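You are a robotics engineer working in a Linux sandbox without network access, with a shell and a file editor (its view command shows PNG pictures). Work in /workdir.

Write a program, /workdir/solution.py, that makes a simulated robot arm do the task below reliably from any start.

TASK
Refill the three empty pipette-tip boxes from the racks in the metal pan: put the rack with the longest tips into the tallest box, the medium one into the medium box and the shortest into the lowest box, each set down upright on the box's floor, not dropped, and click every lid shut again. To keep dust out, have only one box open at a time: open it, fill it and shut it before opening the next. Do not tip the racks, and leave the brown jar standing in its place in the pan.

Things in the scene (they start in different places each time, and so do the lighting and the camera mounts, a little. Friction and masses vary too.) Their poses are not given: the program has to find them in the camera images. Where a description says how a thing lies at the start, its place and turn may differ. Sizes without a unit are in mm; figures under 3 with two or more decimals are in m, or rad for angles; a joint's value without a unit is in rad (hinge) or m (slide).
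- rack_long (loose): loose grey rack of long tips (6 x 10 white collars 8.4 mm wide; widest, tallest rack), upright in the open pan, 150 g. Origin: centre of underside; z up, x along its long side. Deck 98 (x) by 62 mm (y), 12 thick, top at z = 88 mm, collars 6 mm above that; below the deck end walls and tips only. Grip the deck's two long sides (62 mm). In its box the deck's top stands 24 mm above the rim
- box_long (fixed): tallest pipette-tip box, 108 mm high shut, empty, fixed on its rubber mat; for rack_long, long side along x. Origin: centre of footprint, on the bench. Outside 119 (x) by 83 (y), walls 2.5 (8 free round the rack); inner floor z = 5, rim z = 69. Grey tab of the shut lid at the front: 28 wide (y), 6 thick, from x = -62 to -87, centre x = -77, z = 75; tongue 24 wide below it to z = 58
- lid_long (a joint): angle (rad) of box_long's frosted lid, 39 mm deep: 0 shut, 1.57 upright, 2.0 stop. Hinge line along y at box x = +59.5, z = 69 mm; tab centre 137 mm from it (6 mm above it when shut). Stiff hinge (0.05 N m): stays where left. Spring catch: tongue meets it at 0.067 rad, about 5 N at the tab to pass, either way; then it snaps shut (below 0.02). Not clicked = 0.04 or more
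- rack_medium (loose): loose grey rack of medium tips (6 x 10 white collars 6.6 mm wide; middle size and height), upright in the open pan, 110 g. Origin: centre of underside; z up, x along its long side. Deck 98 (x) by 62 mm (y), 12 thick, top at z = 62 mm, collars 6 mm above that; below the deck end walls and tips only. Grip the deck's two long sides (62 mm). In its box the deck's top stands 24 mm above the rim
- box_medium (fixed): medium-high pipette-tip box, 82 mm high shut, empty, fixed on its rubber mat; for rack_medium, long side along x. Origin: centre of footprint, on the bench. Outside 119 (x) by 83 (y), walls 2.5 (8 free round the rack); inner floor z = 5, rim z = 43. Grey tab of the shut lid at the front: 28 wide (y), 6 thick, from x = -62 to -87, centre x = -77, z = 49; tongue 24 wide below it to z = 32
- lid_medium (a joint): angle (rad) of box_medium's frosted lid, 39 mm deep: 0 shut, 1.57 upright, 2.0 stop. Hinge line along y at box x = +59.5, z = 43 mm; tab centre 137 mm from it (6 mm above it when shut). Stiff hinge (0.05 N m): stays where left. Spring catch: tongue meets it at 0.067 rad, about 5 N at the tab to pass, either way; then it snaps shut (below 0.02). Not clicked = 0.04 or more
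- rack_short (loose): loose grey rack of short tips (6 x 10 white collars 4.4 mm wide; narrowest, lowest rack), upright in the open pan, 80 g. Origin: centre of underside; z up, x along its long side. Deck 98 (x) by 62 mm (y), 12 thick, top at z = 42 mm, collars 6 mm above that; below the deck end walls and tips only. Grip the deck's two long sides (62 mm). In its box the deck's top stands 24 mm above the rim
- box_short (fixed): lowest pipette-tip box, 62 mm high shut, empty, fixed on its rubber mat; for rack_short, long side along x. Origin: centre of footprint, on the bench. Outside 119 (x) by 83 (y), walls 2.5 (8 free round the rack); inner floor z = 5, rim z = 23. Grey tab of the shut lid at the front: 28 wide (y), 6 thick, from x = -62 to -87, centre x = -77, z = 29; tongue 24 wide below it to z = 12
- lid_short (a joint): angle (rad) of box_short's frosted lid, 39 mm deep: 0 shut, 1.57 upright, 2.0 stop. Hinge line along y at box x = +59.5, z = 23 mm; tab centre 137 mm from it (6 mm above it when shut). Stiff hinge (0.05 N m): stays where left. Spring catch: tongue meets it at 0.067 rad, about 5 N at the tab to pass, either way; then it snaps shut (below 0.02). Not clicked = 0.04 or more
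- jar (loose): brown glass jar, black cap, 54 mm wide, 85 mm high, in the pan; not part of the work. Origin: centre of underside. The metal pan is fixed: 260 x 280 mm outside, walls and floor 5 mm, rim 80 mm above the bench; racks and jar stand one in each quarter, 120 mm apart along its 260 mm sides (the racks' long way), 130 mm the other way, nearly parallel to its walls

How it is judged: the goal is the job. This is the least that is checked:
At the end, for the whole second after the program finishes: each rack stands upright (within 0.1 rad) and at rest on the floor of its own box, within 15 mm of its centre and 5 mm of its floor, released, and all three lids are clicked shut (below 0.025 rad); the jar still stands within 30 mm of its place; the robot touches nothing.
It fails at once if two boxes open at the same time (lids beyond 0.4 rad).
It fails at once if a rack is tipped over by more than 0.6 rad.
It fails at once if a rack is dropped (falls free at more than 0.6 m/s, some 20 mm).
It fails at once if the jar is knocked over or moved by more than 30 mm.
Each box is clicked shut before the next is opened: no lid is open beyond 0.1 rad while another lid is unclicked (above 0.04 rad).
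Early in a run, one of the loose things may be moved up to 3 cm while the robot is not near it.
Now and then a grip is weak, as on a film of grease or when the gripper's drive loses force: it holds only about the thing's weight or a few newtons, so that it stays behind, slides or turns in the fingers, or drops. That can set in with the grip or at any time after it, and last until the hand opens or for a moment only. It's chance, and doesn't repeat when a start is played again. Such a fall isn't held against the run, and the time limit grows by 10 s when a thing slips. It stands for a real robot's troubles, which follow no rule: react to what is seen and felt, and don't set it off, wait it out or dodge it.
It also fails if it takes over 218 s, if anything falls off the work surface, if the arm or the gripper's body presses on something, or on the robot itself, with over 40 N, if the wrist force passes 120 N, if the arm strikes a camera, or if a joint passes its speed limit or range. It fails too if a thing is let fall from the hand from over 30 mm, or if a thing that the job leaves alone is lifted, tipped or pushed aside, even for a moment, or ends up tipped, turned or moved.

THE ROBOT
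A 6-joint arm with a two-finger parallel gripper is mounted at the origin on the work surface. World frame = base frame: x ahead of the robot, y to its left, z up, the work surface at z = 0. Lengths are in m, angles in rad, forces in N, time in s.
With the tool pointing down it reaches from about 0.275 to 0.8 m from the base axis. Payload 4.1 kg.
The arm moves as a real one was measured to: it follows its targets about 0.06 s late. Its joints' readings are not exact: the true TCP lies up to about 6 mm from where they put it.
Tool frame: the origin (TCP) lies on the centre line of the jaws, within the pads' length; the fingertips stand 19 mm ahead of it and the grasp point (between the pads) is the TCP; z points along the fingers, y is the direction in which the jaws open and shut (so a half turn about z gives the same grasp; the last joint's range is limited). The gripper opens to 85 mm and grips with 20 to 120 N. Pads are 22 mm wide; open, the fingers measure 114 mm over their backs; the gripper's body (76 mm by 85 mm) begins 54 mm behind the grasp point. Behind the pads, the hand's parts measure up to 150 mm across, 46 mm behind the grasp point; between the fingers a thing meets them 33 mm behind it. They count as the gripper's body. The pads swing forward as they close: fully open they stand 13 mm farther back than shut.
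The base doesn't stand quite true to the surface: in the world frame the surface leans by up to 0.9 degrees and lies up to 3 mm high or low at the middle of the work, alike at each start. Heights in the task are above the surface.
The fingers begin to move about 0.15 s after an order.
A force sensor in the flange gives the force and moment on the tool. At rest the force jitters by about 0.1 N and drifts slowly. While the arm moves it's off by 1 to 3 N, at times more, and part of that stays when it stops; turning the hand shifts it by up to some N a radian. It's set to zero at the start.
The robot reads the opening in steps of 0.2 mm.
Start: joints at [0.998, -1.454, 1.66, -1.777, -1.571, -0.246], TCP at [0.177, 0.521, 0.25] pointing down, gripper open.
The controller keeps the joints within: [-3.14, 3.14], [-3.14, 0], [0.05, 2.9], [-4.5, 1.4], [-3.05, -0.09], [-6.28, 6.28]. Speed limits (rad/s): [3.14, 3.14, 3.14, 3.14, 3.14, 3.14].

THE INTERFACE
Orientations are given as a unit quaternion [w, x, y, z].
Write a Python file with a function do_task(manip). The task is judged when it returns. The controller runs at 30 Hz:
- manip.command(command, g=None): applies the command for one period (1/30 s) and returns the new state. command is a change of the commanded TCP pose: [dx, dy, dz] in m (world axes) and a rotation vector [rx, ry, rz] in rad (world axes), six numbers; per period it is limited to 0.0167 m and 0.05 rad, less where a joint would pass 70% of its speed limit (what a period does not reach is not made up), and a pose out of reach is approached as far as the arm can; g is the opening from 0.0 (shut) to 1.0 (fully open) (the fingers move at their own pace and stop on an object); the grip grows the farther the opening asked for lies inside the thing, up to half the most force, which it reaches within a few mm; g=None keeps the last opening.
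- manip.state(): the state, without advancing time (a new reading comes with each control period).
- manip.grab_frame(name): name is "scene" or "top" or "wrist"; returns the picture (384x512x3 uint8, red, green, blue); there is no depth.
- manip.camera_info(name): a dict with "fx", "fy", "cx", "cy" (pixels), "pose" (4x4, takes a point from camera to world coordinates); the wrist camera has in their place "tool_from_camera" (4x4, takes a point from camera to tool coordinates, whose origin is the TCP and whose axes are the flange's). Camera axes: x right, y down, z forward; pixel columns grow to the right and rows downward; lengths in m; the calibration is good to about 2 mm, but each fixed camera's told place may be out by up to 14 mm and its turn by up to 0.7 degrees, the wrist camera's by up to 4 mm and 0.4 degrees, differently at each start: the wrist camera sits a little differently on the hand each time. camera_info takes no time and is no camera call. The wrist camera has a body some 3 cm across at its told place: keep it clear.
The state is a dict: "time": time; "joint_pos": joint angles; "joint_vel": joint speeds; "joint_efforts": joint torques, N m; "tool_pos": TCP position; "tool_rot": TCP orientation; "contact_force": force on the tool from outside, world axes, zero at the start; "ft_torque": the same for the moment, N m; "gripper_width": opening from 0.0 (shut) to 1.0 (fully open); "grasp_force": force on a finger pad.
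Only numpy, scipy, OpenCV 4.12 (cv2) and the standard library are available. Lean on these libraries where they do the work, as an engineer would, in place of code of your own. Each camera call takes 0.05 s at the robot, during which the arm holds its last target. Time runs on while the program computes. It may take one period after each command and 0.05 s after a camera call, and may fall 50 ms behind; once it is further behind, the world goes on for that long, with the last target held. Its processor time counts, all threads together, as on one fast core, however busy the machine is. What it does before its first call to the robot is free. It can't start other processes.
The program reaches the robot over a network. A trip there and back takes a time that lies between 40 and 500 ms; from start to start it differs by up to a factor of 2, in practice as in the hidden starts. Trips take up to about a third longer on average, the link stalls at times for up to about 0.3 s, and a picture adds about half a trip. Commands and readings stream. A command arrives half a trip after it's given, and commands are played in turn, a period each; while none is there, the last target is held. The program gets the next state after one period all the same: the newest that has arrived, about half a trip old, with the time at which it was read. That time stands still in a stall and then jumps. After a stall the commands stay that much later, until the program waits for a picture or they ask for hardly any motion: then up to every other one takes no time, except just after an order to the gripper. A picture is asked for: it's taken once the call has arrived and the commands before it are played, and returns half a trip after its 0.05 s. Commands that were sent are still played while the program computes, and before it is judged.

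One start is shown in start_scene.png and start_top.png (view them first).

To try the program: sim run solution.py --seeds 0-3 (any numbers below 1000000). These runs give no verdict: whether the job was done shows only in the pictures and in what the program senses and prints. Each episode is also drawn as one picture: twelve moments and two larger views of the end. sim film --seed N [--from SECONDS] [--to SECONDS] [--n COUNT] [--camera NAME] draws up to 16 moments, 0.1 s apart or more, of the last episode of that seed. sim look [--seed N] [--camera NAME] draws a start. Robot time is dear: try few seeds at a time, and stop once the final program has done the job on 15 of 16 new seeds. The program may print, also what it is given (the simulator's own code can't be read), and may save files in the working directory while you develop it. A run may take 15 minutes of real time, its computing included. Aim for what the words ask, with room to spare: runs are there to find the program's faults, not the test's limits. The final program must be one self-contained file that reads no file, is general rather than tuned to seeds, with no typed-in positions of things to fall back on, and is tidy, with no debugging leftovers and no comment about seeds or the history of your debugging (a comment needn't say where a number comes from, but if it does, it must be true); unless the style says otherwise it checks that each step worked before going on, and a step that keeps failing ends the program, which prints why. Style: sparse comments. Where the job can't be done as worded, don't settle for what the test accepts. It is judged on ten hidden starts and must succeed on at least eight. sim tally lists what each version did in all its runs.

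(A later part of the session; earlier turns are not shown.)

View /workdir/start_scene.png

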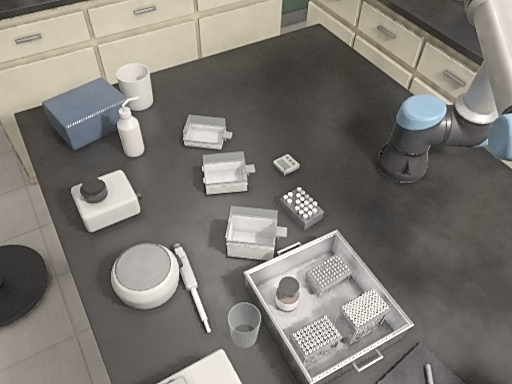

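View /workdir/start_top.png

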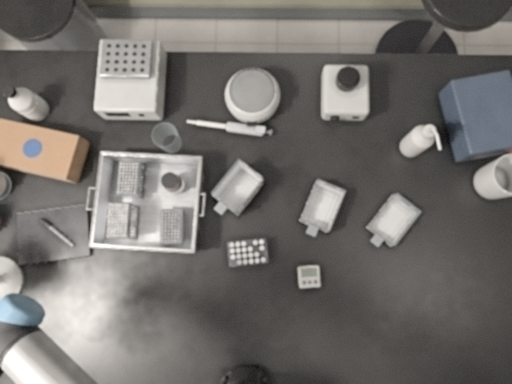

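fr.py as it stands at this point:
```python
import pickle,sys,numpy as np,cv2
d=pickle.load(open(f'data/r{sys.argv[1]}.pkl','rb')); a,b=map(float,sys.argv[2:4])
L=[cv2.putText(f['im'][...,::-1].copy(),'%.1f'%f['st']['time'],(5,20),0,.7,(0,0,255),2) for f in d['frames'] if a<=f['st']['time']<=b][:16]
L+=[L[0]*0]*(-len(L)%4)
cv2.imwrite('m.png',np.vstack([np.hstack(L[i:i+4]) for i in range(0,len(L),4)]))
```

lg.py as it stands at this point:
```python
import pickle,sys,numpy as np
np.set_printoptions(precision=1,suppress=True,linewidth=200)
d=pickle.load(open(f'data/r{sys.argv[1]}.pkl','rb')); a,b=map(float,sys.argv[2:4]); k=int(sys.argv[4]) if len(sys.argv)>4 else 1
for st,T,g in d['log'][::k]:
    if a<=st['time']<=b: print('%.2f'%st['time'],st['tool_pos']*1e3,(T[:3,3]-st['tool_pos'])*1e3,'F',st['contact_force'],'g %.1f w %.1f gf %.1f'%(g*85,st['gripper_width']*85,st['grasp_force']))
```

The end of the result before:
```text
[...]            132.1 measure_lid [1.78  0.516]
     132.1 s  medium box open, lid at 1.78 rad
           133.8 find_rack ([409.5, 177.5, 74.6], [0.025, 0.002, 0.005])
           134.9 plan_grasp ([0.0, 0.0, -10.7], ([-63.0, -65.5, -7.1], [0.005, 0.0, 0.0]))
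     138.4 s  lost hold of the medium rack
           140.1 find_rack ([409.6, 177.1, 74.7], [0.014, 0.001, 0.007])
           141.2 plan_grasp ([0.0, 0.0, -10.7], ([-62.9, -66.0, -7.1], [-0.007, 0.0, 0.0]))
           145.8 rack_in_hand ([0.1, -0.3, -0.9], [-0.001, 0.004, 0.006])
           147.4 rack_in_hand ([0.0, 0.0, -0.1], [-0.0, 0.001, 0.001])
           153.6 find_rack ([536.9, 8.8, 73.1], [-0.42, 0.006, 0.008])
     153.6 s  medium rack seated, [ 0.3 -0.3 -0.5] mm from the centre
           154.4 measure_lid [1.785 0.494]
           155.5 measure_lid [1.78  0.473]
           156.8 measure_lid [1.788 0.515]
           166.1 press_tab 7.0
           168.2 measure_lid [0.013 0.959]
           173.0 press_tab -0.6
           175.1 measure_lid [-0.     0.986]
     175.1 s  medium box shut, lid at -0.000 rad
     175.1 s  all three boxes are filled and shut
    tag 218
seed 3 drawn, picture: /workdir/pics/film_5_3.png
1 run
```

View /workdir/pics/film_5_3.png

```bash
cd /workdir; python3 fr.py 218 31 101; python3 lg.py 218 26 31 4; echo; python3 lg.py 218 38.5 41 3;echo; python3 lg.py 218 45 49 3; echo; python3 lg.py 218 53 61 4; echo;  python3 lg.py 218 136.6 138.5 2
```

View /workdir/m.png

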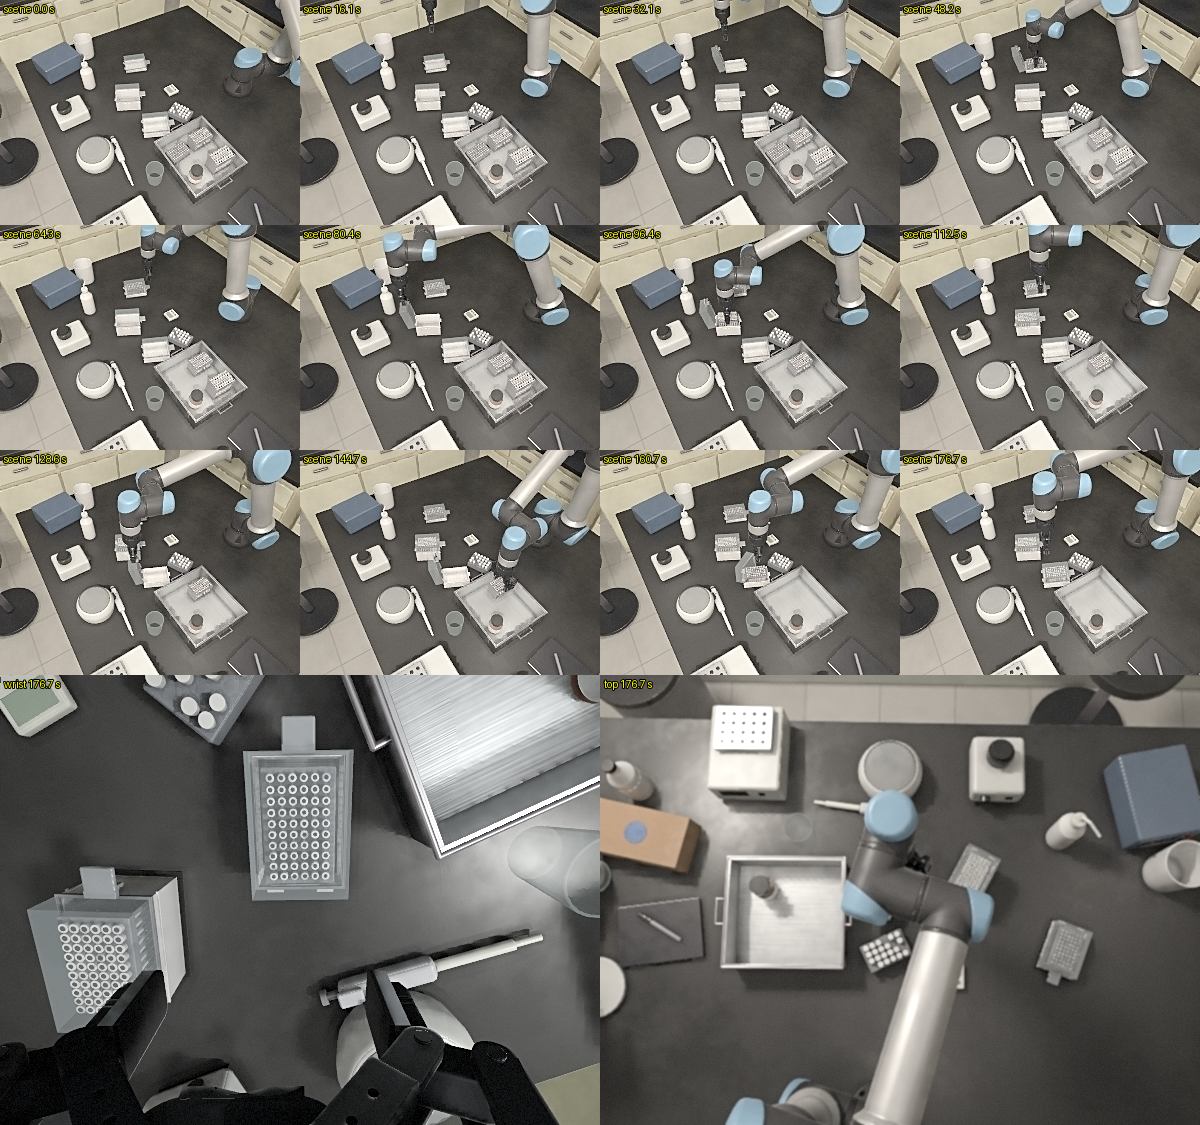

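```text
26.01 [ 327.6 -406.8   37.7] [-0. -0.  0.] F [-1.6 -0.2 -0.4] g 18.0 w 44.0 gf 0.0
26.13 [ 327.6 -406.8   37.7] [-0.  0. -0.] F [-1.7 -0.1 -0. ] g 18.0 w 44.0 gf 0.0
26.26 [ 327.6 -406.8   37.7] [-0. -0.  0.] F [-1.6 -0.1 -0.1] g 18.0 w 35.7 gf 0.0
26.39 [ 327.6 -406.7   37.8] [-0.  -0.1 -0.1] F [-3.2  3.6  5.8] g 18.0 w 26.0 gf 61.8
26.53 [ 327.6 -406.7   37.8] [-0.  -0.1 -0.1] F [-2.9  3.5  5.6] g 18.0 w 26.0 gf 61.7
26.66 [ 327.6 -406.7   37.8] [ 0.2 -0.2  4.7] F [-3.1  3.5  5.8] g 18.0 w 26.0 gf 61.7
26.80 [ 327.7 -406.5   40. ] [ 0.6 -0.6  8. ] F [  1.9  -1.8 -10.1] g 18.0 w 26.0 gf 60.0
26.94 [ 328.2 -406.8   45.7] [ 0.9 -0.6  7.8] F [ 1.5 -0.2 -5.1] g 18.0 w 26.0 gf 62.2
27.07 [ 328.8 -406.9   51. ] [ 1.  -0.7  7.1] F [ 1.5 -1.6 -6.8] g 18.0 w 26.0 gf 62.0
27.20 [ 329.6 -407.2   55.8] [ 0.5 -0.5  3.6] F [ 1.9 -2.  -7.6] g 18.0 w 26.0 gf 62.1
27.33 [ 330.  -407.3   58.4] [ 2.8 -1.4 12.6] F [ 2.9 -2.6 -8.7] g 18.0 w 26.0 gf 62.0
27.48 [ 331.9 -408.    66.9] [ 7.8 -3.3 23.4] F [  3.2  -3.2 -10. ] g 18.0 w 26.0 gf 62.0
27.57 [ 336.  -409.5   80.3] [13.4 -5.2 28.3] F [  2.3  -3.2 -10.4] g 18.0 w 26.0 gf 62.0
27.73 [ 346.3 -413.3  102.7] [15.4 -5.9 22.4] F [ 1.7 -2.6 -9.8] g 18.0 w 26.0 gf 61.7
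27.87 [ 357.7 -417.4  119.7] [18.4 -7.  19.7] F [ -0.1  -2.1 -10.2] g 18.0 w 26.0 gf 61.4
27.97 [ 367.7 -421.1  131.1] [24.7 -9.2 20.2] F [-1.2 -1.6 -9.1] g 18.0 w 26.0 gf 61.0
28.14 [ 387.  -428.2  147.4] [23.2 -8.6 13. ] F [-1.7 -0.3 -9.7] g 18.0 w 26.0 gf 60.0
28.27 [ 400.9 -433.3  155.7] [ 28.2 -10.3  10.8] F [-6.3  1.3 -4.1] g 18.0 w 26.0 gf 60.1
28.39 [ 418.2 -439.6  163.1] [ 30.5 -11.1   6.4] F [-6.2  2.2 -0.2] g 18.0 w 26.0 gf 60.0
28.53 [ 438.7 -447.1  168.2] [ 29.7 -10.8   1.1] F [-6.7  3.   1.9] g 18.0 w 26.0 gf 60.2
28.64 [ 454.8 -453.   169.8] [ 31.7 -11.5  -3.6] F [-5.8  3.5  4. ] g 18.0 w 26.0 gf 60.4
28.79 [ 477.1 -461.1  168.5] [17.3 -6.2 -4.5] F [-4.4  3.2  8.3] g 18.0 w 26.0 gf 61.0
28.94 [ 492.5 -466.6  165.3] [ 2.3 -0.8 -1.3] F [-2.9  2.   9.6] g 18.0 w 26.0 gf 61.7
29.06 [ 494.9 -467.5  164.6] [-0.2  0.1 -0.7] F [-3.3  2.6  9.8] g 18.0 w 26.0 gf 61.8
29.21 [ 494.9 -467.5  164.7] [-0.1  0.  -0.8] F [-3.3  2.5  8.8] g 18.0 w 26.0 gf 61.7
29.31 [ 494.8 -467.5  164.7] [-0.1  0.1 -0.8] F [-3.   2.4  8.8] g 18.0 w 26.0 gf 61.7
29.48 [ 494.8 -467.5  164.7] [-0.1  0.  -0.8] F [-3.1  2.5  8.8] g 18.0 w 26.0 gf 61.7
29.60 [ 494.8 -467.5  164.7] [-0.1  0.  -0.8] F [-3.   2.4  8.7] g 18.0 w 26.0 gf 61.7
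29.73 [ 494.8 -467.5  164.7] [-0.1  0.  -0.8] F [-3.2  2.6  8.8] g 18.0 w 26.0 gf 61.7
29.87 [ 494.8 -467.5  164.7] [-0.1  0.  -0.8] F [-3.   2.5  8.8] g 18.0 w 26.0 gf 61.7
30.00 [ 494.8 -467.5  164.7] [-0.1  0.1 -0.8] F [-2.9  2.3  8.9] g 18.0 w 26.0 gf 61.7
30.12 [ 494.8 -467.5  164.7] [-0.1  0.  -0.8] F [-3.1  2.4  8.8] g 18.0 w 26.0 gf 61.7
30.27 [ 494.8 -467.5  164.7] [-0.1  0.  -0.8] F [-2.9  2.4  8.7] g 44.0 w 26.0 gf 61.7
30.41 [ 494.8 -467.5  164.7] [-0.1  0.  -0.8] F [-3.1  2.5  8.6] g 44.0 w 26.0 gf 61.7
30.52 [ 494.8 -467.4  164.3] [-0.  -0.1 -0.3] F [-2.  -0.2 -0.5] g 44.0 w 31.8 gf 0.0
30.67 [ 494.8 -467.5  163.9] [-0.  0. -0.] F [-2.  -0.  -0.2] g 44.0 w 44.0 gf 0.0
30.80 [ 494.8 -467.5  163.9] [-0.  0. 11.] F [-2.   0.1 -0.3] g 44.0 w 44.0 gf 0.0
30.89 [ 494.7 -467.4  164.3] [ 0.  -0.1 21.6] F [-1.7 -0.1 -1.3] g 44.0 w 44.0 gf 0.0

38.53 [531.  183.   73.1] [-0.   0.  -6.9] F [-1.9 -1.1  0.2] g 72.0 w 72.0 gf 0.0
38.62 [531.1 183.1  69.7] [-0.  -0.  -7.4] F [-2.2 -0.7  0.5] g 72.0 w 72.0 gf 0.0
38.73 [531.1 183.   65.8] [-0.   0.  -7.4] F [-1.7 -0.6 -0.5] g 72.0 w 72.0 gf 0.0
38.83 [531.1 183.   61.5] [-0.   0.  -7.1] F [-2.4 -0.7 -0.2] g 72.0 w 72.0 gf 0.0
38.94 [531.  183.   57.3] [-0.   0.  -6.7] F [-2.8 -0.5 -0.1] g 72.0 w 72.0 gf 0.0
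39.02 [531.1 183.   54.4] [-0.   0.  -7.7] F [-1.9 -0.7  0.1] g 72.0 w 72.0 gf 0.0
39.13 [531.  183.   49.8] [-0.  -0.  -6.3] F [-1.6 -0.5  0.4] g 72.0 w 72.0 gf 0.0
39.23 [531.1 183.   46.3] [-0.   0.  -2.8] F [-1.9 -0.4 -0.2] g 72.0 w 72.0 gf 0.0
39.33 [530.9 183.   43.4] [0.1 0.  0. ] F [-2.  -0.5 -0.3] g 52.0 w 72.0 gf 0.0
39.44 [531.  183.   43.4] [ 0.  -0.   0.1] F [-1.7 -0.6  0.1] g 52.0 w 72.0 gf 0.0
39.54 [531.  183.1  43.5] [-0. -0. -0.] F [-2.  -0.3  0. ] g 52.0 w 72.0 gf 0.0
39.63 [531.  183.   43.5] [-0. -0. -0.] F [-1.7 -0.5 -0. ] g 52.0 w 70.6 gf 0.0
39.71 [531.1 183.   43.5] [-0.1 -0.  -0.1] F [-18.1  -2.7  42.5] g 52.0 w 60.7 gf 53.6
39.81 [531.4 183.1  44. ] [-0.4 -0.  -0.5] F [-2.3 -0.7  5.9] g 52.0 w 60.4 gf 66.7
39.92 [531.4 183.1  44. ] [-0.4 -0.  -0.4] F [-2.1 -0.7  5.8] g 52.0 w 60.4 gf 66.7
40.04 [531.4 183.1  44. ] [-0.4 -0.   2.4] F [-2.2 -0.5  5.7] g 52.0 w 60.4 gf 66.7
40.13 [531.4 183.1  44. ] [-0.4 -0.  12.1] F [-1.2 -0.9  2.1] g 52.0 w 60.4 gf 66.4
40.23 [530.8 183.   45.6] [ 0.2  0.  25. ] F [-2.2 -0.1 -2.4] g 52.0 w 60.4 gf 66.0
40.32 [530.8 183.   53.2] [ 0.3  0.  32.4] F [-2.3 -0.3 -2.3] g 52.0 w 60.4 gf 66.0
40.42 [530.9 183.   68.2] [ 0.2  0.  32.2] F [-2.2 -0.1 -1.7] g 52.0 w 60.4 gf 66.0
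40.52 [531.  183.   83.3] [ 0.  0. 32.] F [-2.7 -0.8 -1. ] g 52.0 w 60.4 gf 66.0
40.62 [531.  183.   98.2] [ 0.  0. 32.] F [-2.9 -0.5 -1.3] g 52.0 w 60.4 gf 66.0
40.73 [531.  183.  114.4] [ 0.   0.  30.7] F [-1.5 -0.9 -1.2] g 52.0 w 60.4 gf 66.0
40.84 [531.  183.  130.5] [ 0.   0.  28.2] F [-1.6  0.4 -0.2] g 52.0 w 60.4 gf 66.0
40.93 [531.  183.  144.2] [ 0.   0.  21.9] F [-1.3 -0.  -0.8] g 52.0 w 60.4 gf 66.0

45.02 [ 401.6 -433.5  152.1] [ -0.1   0.1 -30.2] F [-2.2  0.2 -0.3] g 52.0 w 60.4 gf 66.0
45.12 [ 401.5 -433.4  137.4] [ -0.   -0.  -30.3] F [-1.8 -0.3 -1.4] g 52.0 w 60.4 gf 66.0
45.22 [ 401.5 -433.4  122.6] [ -0.   -0.  -30.2] F [-1.6 -0.6 -1.1] g 52.0 w 60.4 gf 66.0
45.31 [ 401.5 -433.4  109.1] [  0.   -0.  -31.3] F [-1.5 -0.6 -0. ] g 52.0 w 60.4 gf 66.0
45.42 [ 401.5 -433.4   93.2] [ -0.   -0.  -27.1] F [-2.  0. -1.] g 52.0 w 60.4 gf 66.0
45.48 [ 401.5 -433.4   83.4] [  0.   -0.  -22.1] F [-2.3 -0.5 -0.1] g 52.0 w 60.4 gf 66.0
45.60 [ 401.4 -433.2   68.2] [ 0.1 -0.2 -7.2] F [-2.4 -0.1 -1.4] g 52.0 w 60.4 gf 66.0
45.72 [ 401.4 -433.2   61.2] [ 0.2 -0.2 -0.2] F [-2.  -0.4 -1.3] g 52.0 w 60.4 gf 66.0
45.83 [ 401.5 -433.3   60.8] [ 0.1 -0.1  0.2] F [-1.8  0.1 -0.7] g 52.0 w 60.4 gf 66.0
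45.92 [ 401.5 -433.3   60.9] [ 0.  -0.1  0.1] F [-1.8  0.  -0.8] g 52.0 w 60.4 gf 66.0
46.02 [ 401.5 -433.4   60.9] [ 0.  -0.  -1.5] F [-1.7  0.  -1. ] g 52.0 w 60.4 gf 66.0
46.11 [ 401.5 -433.4   60.7] [ 0.  -0.  -3.3] F [-1.9  0.1 -1.2] g 52.0 w 60.4 gf 66.0
46.21 [ 401.6 -433.4   59.3] [-0.  -0.  -3.9] F [-1.8 -0.  -0.9] g 52.0 w 60.4 gf 66.0
46.32 [ 401.5 -433.4   57.1] [ 0.  -0.  -3.7] F [-1.9  0.1 -1.2] g 52.0 w 60.4 gf 66.0
46.40 [ 401.5 -433.4   55.5] [ 0. -0. -4.] F [-1.8 -0.1 -0.9] g 52.0 w 60.4 gf 66.0
46.51 [ 401.5 -433.3   53.3] [ 0.  -0.1 -3.8] F [-1.9 -0.4 -1.2] g 52.0 w 60.4 gf 66.0
46.59 [ 401.5 -433.3   51.7] [ 0.  -0.1 -4.1] F [-1.7 -0.1 -1.4] g 52.0 w 60.4 gf 66.0
46.72 [ 401.5 -433.3   49.2] [ 0.  -0.1 -3.6] F [-1.9 -0.2 -0.7] g 52.0 w 60.4 gf 66.0
46.83 [ 401.5 -433.4   47.1] [ 0.  -0.  -3.1] F [-1.5 -0.1 -1. ] g 52.0 w 60.4 gf 66.0
46.92 [ 401.5 -433.3   45.3] [ 0.  -0.1 -1.3] F [-1.6 -0.  -1. ] g 52.0 w 60.4 gf 66.0
47.01 [ 401.5 -433.3   44.1] [ 0.  -0.1 -0.1] F [-1.9  0.  -1.1] g 52.0 w 60.4 gf 66.0
47.11 [ 401.5 -433.3   43.8] [ 0.  -0.1  0.2] F [-1.8  0.1 -1.1] g 52.0 w 60.4 gf 66.0
47.23 [ 401.5 -433.3   43.9] [ 0.  -0.1  0.1] F [-1.7 -0.1 -0.9] g 52.0 w 60.4 gf 66.0
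47.33 [ 401.5 -433.4   43.9] [ 0.  -0.1 -0.3] F [-1.7 -0.2 -1. ] g 52.0 w 60.4 gf 66.0
47.42 [ 401.5 -433.4   43.8] [ 0.  -0.  -0.8] F [-1.7 -0.  -0.6] g 52.0 w 60.4 gf 66.0
47.51 [ 401.5 -433.4   43.4] [ 0.  -0.1 -0.8] F [-1.7  0.1 -0.9] g 52.0 w 60.4 gf 66.0
47.61 [ 401.5 -433.3   43. ] [ 0.  -0.1 -0.9] F [-1.9 -0.2 -0.8] g 52.0 w 60.4 gf 66.0
47.69 [ 401.5 -433.4   42.6] [ 0. -0. -1.] F [-1.8 -0.3 -1. ] g 52.0 w 60.4 gf 66.0
47.81 [ 401.5 -433.4   42.1] [-0. -0. -1.] F [-1.9 -0.2 -1. ] g 52.0 w 60.4 gf 66.0
47.90 [ 401.5 -433.4   41.6] [ 0. -0. -1.] F [-1.7  0.  -0.7] g 52.0 w 60.4 gf 66.0
48.02 [ 401.6 -433.4   41. ] [-0. -0. -1.] F [-1.3  0.2  0.7] g 52.0 w 60.4 gf 66.1
48.10 [ 401.7 -433.4   40.8] [-0.1  0.  -1.2] F [-1.   0.3  2.7] g 52.0 w 60.4 gf 66.4
48.20 [ 401.8 -433.5   40.6] [-0.1  0.1  0.2] F [-2.7  3.2 10.1] g 76.0 w 60.4 gf 67.2
48.33 [ 401.8 -433.5   40.4] [-0.1  0.1  0.4] F [-6.   7.4 19.6] g 76.0 w 60.4 gf 68.3
48.41 [ 401.8 -433.4   40.9] [-0.1 -0.  -0.1] F [-2.4  1.2  1.3] g 76.0 w 60.4 gf 66.2
48.52 [ 401.7 -433.4   40.9] [-0.   0.  -0.1] F [-1.6  0.6  1.5] g 76.0 w 60.4 gf 66.1
48.58 [ 401.7 -433.4   40.8] [-0. -0. -0.] F [-1.7  0.4 -0.1] g 76.0 w 67.3 gf 0.0
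48.71 [ 401.7 -433.4   40.8] [-0. -0. -0.] F [-1.9  0.1 -0. ] g 76.0 w 75.9 gf 0.0
48.79 [ 401.7 -433.5   40.8] [-0.   0.   0.7] F [-1.8  0.1 -0. ] g 76.0 w 75.9 gf 0.0
48.88 [ 401.6 -433.4   40.8] [ 0.   0.  10.7] F [-1.8  0.3  0. ] g 76.0 w 75.9 gf 0.0
49.00 [ 401.6 -433.4   41.2] [ 0.  -0.1 34.5] F [-1.5 -0.4 -1. ] g 76.0 w 75.9 gf 0.0

53.02 [ 490.9 -466.1  187. ] [ 0.   0.  -5.7] F [-1.7 -0.1  0.2] g 44.0 w 44.0 gf 0.0
53.11 [ 490.9 -466.1  184.9] [-0.1  0.1 -8.8] F [-2.   0.1  0.1] g 44.0 w 44.0 gf 0.0
53.26 [ 490.8 -466.   179.1] [ 0.  -0.  -8.2] F [-1.9  0.2 -0.5] g 44.0 w 44.0 gf 0.0
53.38 [ 490.9 -466.   175.1] [-0.   0.  -9.3] F [-1.6  0.2  0.1] g 44.0 w 44.0 gf 0.0
53.55 [ 490.9 -466.   168.2] [-0.  -0.  -3.1] F [-1.7 -0.2 -0.1] g 44.0 w 44.0 gf 0.0
53.64 [ 490.8 -466.   165.3] [ 0.  -0.1 -0.2] F [-1.6 -0.2 -0.3] g 44.0 w 44.0 gf 0.0
53.79 [ 490.9 -466.   165.1] [-0.  0.  0.] F [-1.9 -0.3  0.1] g 18.0 w 44.0 gf 0.0
53.94 [ 490.9 -466.   165.1] [-0. -0. -0.] F [-1.8 -0.3  0.1] g 18.0 w 44.0 gf 0.0
54.08 [ 490.9 -466.   165.1] [-0. -0.  0.] F [-1.9 -0.3  0. ] g 18.0 w 34.6 gf 0.0
54.19 [ 491.1 -466.   165.4] [-0.2 -0.  -0.3] F [-0.4  0.8  2. ] g 18.0 w 25.8 gf 62.8
54.35 [ 491.1 -466.   165.4] [-0.2 -0.  -0.3] F [-0.6  0.4  2.3] g 18.0 w 25.8 gf 62.8
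54.48 [ 491.1 -466.   165.3] [-3.   0.9  0.5] F [-0.6  0.6  2.5] g 18.0 w 25.8 gf 62.8
54.58 [ 490.8 -466.   165.4] [-16.8   6.1   3.3] F [ 0.  -0.1  2.5] g 18.0 w 25.8 gf 62.8
54.70 [ 485.7 -464.1  166.7] [-31.4  11.3   3.1] F [ 2.6 -0.2  1.2] g 18.0 w 25.8 gf 62.7
54.87 [ 464.5 -456.4  169.9] [-30.   10.8  -2.2] F [ 2.8 -1.6  0.7] g 18.0 w 25.8 gf 62.4
55.01 [ 443.5 -448.8  169.5] [-28.1  10.2  -7.1] F [ 3.2 -1.7  3.2] g 18.0 w 25.8 gf 62.8
55.13 [ 425.3 -442.3  166.2] [-28.1  10.2 -12.1] F [2.9 0.1 7. ] g 18.0 w 25.8 gf 63.5
55.25 [ 408.8 -436.4  160.7] [-28.5  10.4 -17.7] F [ 0.2  1.5 12.4] g 18.0 w 25.8 gf 64.6
55.39 [ 389.9 -429.7  150.8] [-24.6   9.2 -21.7] F [-4.   6.3 19.1] g 18.0 w 25.8 gf 66.2
55.53 [ 372.6 -423.5  137.7] [-20.2   7.6 -24.5] F [-10.3   9.9  23.4] g 18.0 w 26.0 gf 67.8
55.68 [ 356.6 -417.7  120.4] [-14.6   5.6 -25.1] F [-15.   11.8  22.7] g 18.0 w 26.0 gf 68.6
55.82 [ 344.9 -413.4  102.6] [-10.6   4.1 -26.8] F [-17.4  12.1  18.2] g 18.0 w 26.0 gf 68.8
55.93 [ 337.1 -410.4   86.2] [ -6.7   2.5 -25.1] F [-17.7  11.4  16.2] g 18.0 w 26.0 gf 68.6
56.08 [ 330.9 -408.    67. ] [-1.   0.4 -8.8] F [-16.6   8.9   9.4] g 18.0 w 25.8 gf 68.3
56.21 [ 329.  -407.3   58.5] [ 0.9 -0.3 -0.3] F [-15.8   8.2   8.2] g 18.0 w 25.8 gf 68.3
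56.33 [ 328.9 -407.3   58. ] [ 0.9 -0.4  0.2] F [-16.7   8.6   8.1] g 18.0 w 25.8 gf 68.2
56.48 [ 328.9 -407.3   58.1] [ 0.9 -0.4  0.2] F [-16.7   8.6   8. ] g 18.0 w 25.8 gf 68.2
56.61 [ 328.9 -407.3   58. ] [ 0.9 -0.4  0.2] F [-17.1   8.8   8.1] g 18.0 w 25.8 gf 68.2
56.74 [ 328.9 -407.3   58. ] [ 0.9 -0.4  0.2] F [-16.9   8.7   8. ] g 18.0 w 25.8 gf 68.2
56.85 [ 328.9 -407.3   58. ] [ 0.9 -0.4  0.2] F [-16.8   8.7   8.3] g 18.0 w 25.8 gf 68.2
56.99 [ 328.9 -407.3   58.1] [ 0.9 -0.4  0.2] F [-16.9   8.8   8.3] g 18.0 w 25.8 gf 68.2
57.11 [ 328.9 -407.3   58. ] [ 0.9 -0.3  0.2] F [-16.7   8.8   8.1] g 18.0 w 25.8 gf 68.2
57.26 [ 328.9 -407.3   58. ] [ 1.  -0.4  0.2] F [-16.8   8.8   8.2] g 18.0 w 25.8 gf 68.2
57.39 [ 328.9 -407.3   58. ] [ 1.  -0.4  0.2] F [-16.8   8.9   8.2] g 44.0 w 25.8 gf 68.2
57.54 [ 328.9 -407.3   58. ] [ 1.  -0.4  0.2] F [-16.7   8.6   8.2] g 44.0 w 25.8 gf 68.2
57.67 [ 328.9 -407.3   58.1] [ 1.  -0.4  0.2] F [-16.9   8.7   8. ] g 44.0 w 25.8 gf 68.2
57.81 [ 329.8 -407.7   58.3] [ 0.  0. -0.] F [-1.6 -0.2  0. ] g 44.0 w 40.4 gf 0.0
57.93 [ 329.8 -407.7   58.2] [0.  0.  1.9] F [-1.6 -0.2 -0.2] g 44.0 w 44.0 gf 0.0
58.08 [ 329.8 -407.6   58.5] [ 0.  -0.1 19.8] F [-1.7 -0.3 -1.5] g 44.0 w 44.0 gf 0.0
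58.21 [ 329.7 -407.4   70.4] [-1.   0.1 11.7] F [-2.1  0.3  0.3] g 0.0 w 44.0 gf 0.0
58.32 [ 330.1 -408.    80.4] [-2.5  1.2  3.6] F [-1.5 -0.4  0.5] g 0.0 w 44.0 gf 0.0
58.46 [ 327.9 -407.    83.7] [-0.3  0.1  0.4] F [-1.8  0.3 -0.1] g 0.0 w 42.7 gf 0.0
58.55 [ 327.6 -406.9   84.2] [-0.   0.1 -0.2] F [-1.6 -0.2 -0.4] g 0.0 w 29.5 gf 0.0
58.74 [ 327.6 -406.8   84.1] [-0.  0. -0.] F [-1.9 -0.1 -0.7] g 0.0 w 1.1 gf 0.0
58.88 [ 327.6 -406.8   84. ] [-0. -0. -0.] F [-1.8  0.1 -0.6] g 0.0 w 0.0 gf 0.0
59.01 [ 327.6 -406.8   84.1] [-0.   0.  -0.1] F [-1.9 -0.  -0.8] g 0.0 w 0.0 gf 0.0
59.13 [ 327.5 -406.8   84. ] [ 0.   0.  -3.4] F [-2.  -0.1 -0.7] g 0.0 w 0.0 gf 0.0
59.27 [ 327.6 -406.9   82.4] [-0.1  0.1 -5.6] F [-1.7  0.1 -0.5] g 0.0 w 0.0 gf 0.0
59.39 [ 327.6 -406.8   78.9] [-0.  0. -6.] F [-1.8 -0.3 -0. ] g 0.0 w 0.0 gf 0.0
59.55 [ 327.6 -406.8   74.3] [-0.   0.  -5.3] F [-1.9 -0.3  0.2] g 0.0 w 0.0 gf 0.0
59.67 [ 327.6 -406.8   70.6] [ 0.  -0.  -5.5] F [-2.   0.2  0.8] g 0.0 w 0.0 gf 0.1
59.81 [ 327.5 -406.8   66.7] [ 0.   0.  -5.5] F [-1.8  0.1  0. ] g 0.0 w 0.0 gf 0.1
59.92 [ 327.5 -406.9   63.4] [ 0.  0. -6.] F [-2.2  0.5  0.2] g 0.0 w 0.0 gf 0.1
60.07 [ 327.5 -406.8   59.2] [ 0.  -0.  -5.8] F [-1.7 -0.3  0.2] g 0.0 w 0.0 gf 0.1
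60.22 [ 327.5 -407.    55.2] [ 0.   0.2 -3.7] F [-2.   0.  -0.5] g 0.0 w 0.0 gf 0.0
60.34 [ 327.5 -406.8   51.6] [-0.1 -0.2  5.6] F [-1.7  0.  -0.7] g 0.0 w 0.0 gf 0.0
60.47 [ 327.4 -406.8   55. ] [ 0.2 -0.1 13.8] F [-2.3  0.1  0.8] g 0.0 w 0.0 gf 0.0
60.62 [ 327.4 -406.7   63. ] [ 0.2 -0.2  8.3] F [-1.8 -0.  -1.3] g 0.0 w 0.0 gf 0.0
60.75 [ 327.7 -406.9   69.5] [-0.1  0.1 23.2] F [-1.4  0.1 -0.6] g 0.0 w 0.0 gf 0.0
60.83 [ 327.4 -406.6   73.1] [ 0.1 -0.2 57.2] F [-1.8 -0.2 -2.3] g 0.0 w 0.0 gf 0.0

136.62 [409.6 177.6  89.7] [-0.1  0.  -8.4] F [-1.7 -0.1 -0.1] g 72.0 w 72.0 gf 0.0
136.68 [409.6 177.6  87.4] [-0.   0.  -8.7] F [-2.  -0.   0.2] g 72.0 w 72.0 gf 0.0
136.72 [409.6 177.6  85.5] [-0.  -0.  -9.3] F [-2.2  0.3  0.2] g 72.0 w 72.0 gf 0.0
136.78 [409.6 177.6  83.2] [ 0.  -0.  -9.6] F [-2.2 -0.3 -0.3] g 72.0 w 72.0 gf 0.0
136.89 [409.6 177.6  79. ] [-0.  -0.  -8.1] F [-2.5 -0.7 -0.8] g 72.0 w 72.0 gf 0.0
136.94 [409.6 177.6  77. ] [-0.  -0.  -8.7] F [-2.  -0.6 -0.4] g 72.0 w 72.0 gf 0.0
137.03 [409.6 177.6  73.8] [ 0. -0. -8.] F [-1.8 -0.3  0.2] g 72.0 w 72.0 gf 0.0
137.09 [409.6 177.6  71.2] [-0.  -0.  -7.3] F [-1.7 -0.5 -0.1] g 72.0 w 72.0 gf 0.0
137.16 [409.6 177.6  68.6] [ 0.  -0.  -4.7] F [-2.4 -0.2 -0. ] g 72.0 w 72.0 gf 0.0
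137.21 [409.6 177.6  66.6] [ 0.  -0.  -2.8] F [-2.3 -0.6 -0.1] g 72.0 w 72.0 gf 0.0
137.29 [409.5 177.6  64.1] [ 0.1  0.  -0.3] F [-1.7 -0.6 -1. ] g 72.0 w 72.0 gf 0.0
137.35 [409.5 177.6  63.7] [0.1 0.  0.1] F [-2.1 -0.4 -0.5] g 52.0 w 72.0 gf 0.0
137.41 [409.6 177.6  63.8] [ 0.  -0.   0.1] F [-1.9 -0.5 -0.2] g 52.0 w 72.0 gf 0.0
137.50 [409.6 177.6  63.8] [-0.  0.  0.] F [-1.9 -0.4 -0.4] g 52.0 w 72.0 gf 0.0
137.56 [409.6 177.6  63.8] [-0.  0. -0.] F [-1.9 -0.5 -0.7] g 52.0 w 72.0 gf 0.0
137.62 [409.6 177.6  63.8] [-0.  0.  0.] F [-1.8 -0.4 -0.8] g 52.0 w 69.6 gf 0.0
137.69 [409.6 177.6  63.9] [-0.  -0.  -0.1] F [-18.9  -2.2  46. ] g 52.0 w 60.7 gf 53.5
137.76 [410.  177.7  64.3] [-0.4 -0.1 -0.4] F [-2.3 -0.4  7.3] g 52.0 w 60.4 gf 64.8
137.82 [410.  177.7  64.3] [-0.4 -0.1 -0.4] F [-2.5 -0.3  7.4] g 52.0 w 60.4 gf 64.8
137.88 [410.  177.7  64.3] [-0.4 -0.1 -0.4] F [-2.  -0.7  4.7] g 52.0 w 60.4 gf 64.9
137.93 [409.9 177.7  64.2] [-0.4 -0.1  0.8] F [-2.3 -0.4  6.5] g 52.0 w 60.4 gf 65.3
138.03 [409.6 177.6  63.9] [-0.1 -0.   5.2] F [-1.7 -0.3  0. ] g 52.0 w 61.6 gf 4.7
138.08 [409.6 177.6  64. ] [ 0.   0.  12.4] F [-1.8 -0.2 -0.7] g 52.0 w 61.6 gf 3.1
138.17 [409.4 177.6  66. ] [ 0.2  0.  20. ] F [-1.8 -0.  -1.3] g 52.0 w 61.6 gf 2.9
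138.23 [409.3 177.6  70.9] [ 0.2  0.  25. ] F [-1.6 -0.4 -1.6] g 52.0 w 61.6 gf 2.5
138.25 [409.3 177.6  72.6] [ 0.2  0.  33.2] F [-2.3 -0.4 -1.2] g 52.0 w 61.6 gf 2.1
138.36 [409.5 177.6  87.4] [ 0.1  0.  28.3] F [-1.8 -0.6 -0.3] g 52.0 w 57.1 gf 0.0
138.43 [409.6 177.6  97.4] [ 0.  -0.  23.3] F [-2.1 -0.7 -1. ] g 72.0 w 52.1 gf 0.0
138.49 [409.8 177.7 106.1] [-0.2 -0.  14.5] F [-1.6 -0.2 -1.4] g 72.0 w 52.1 gf 0.0
```

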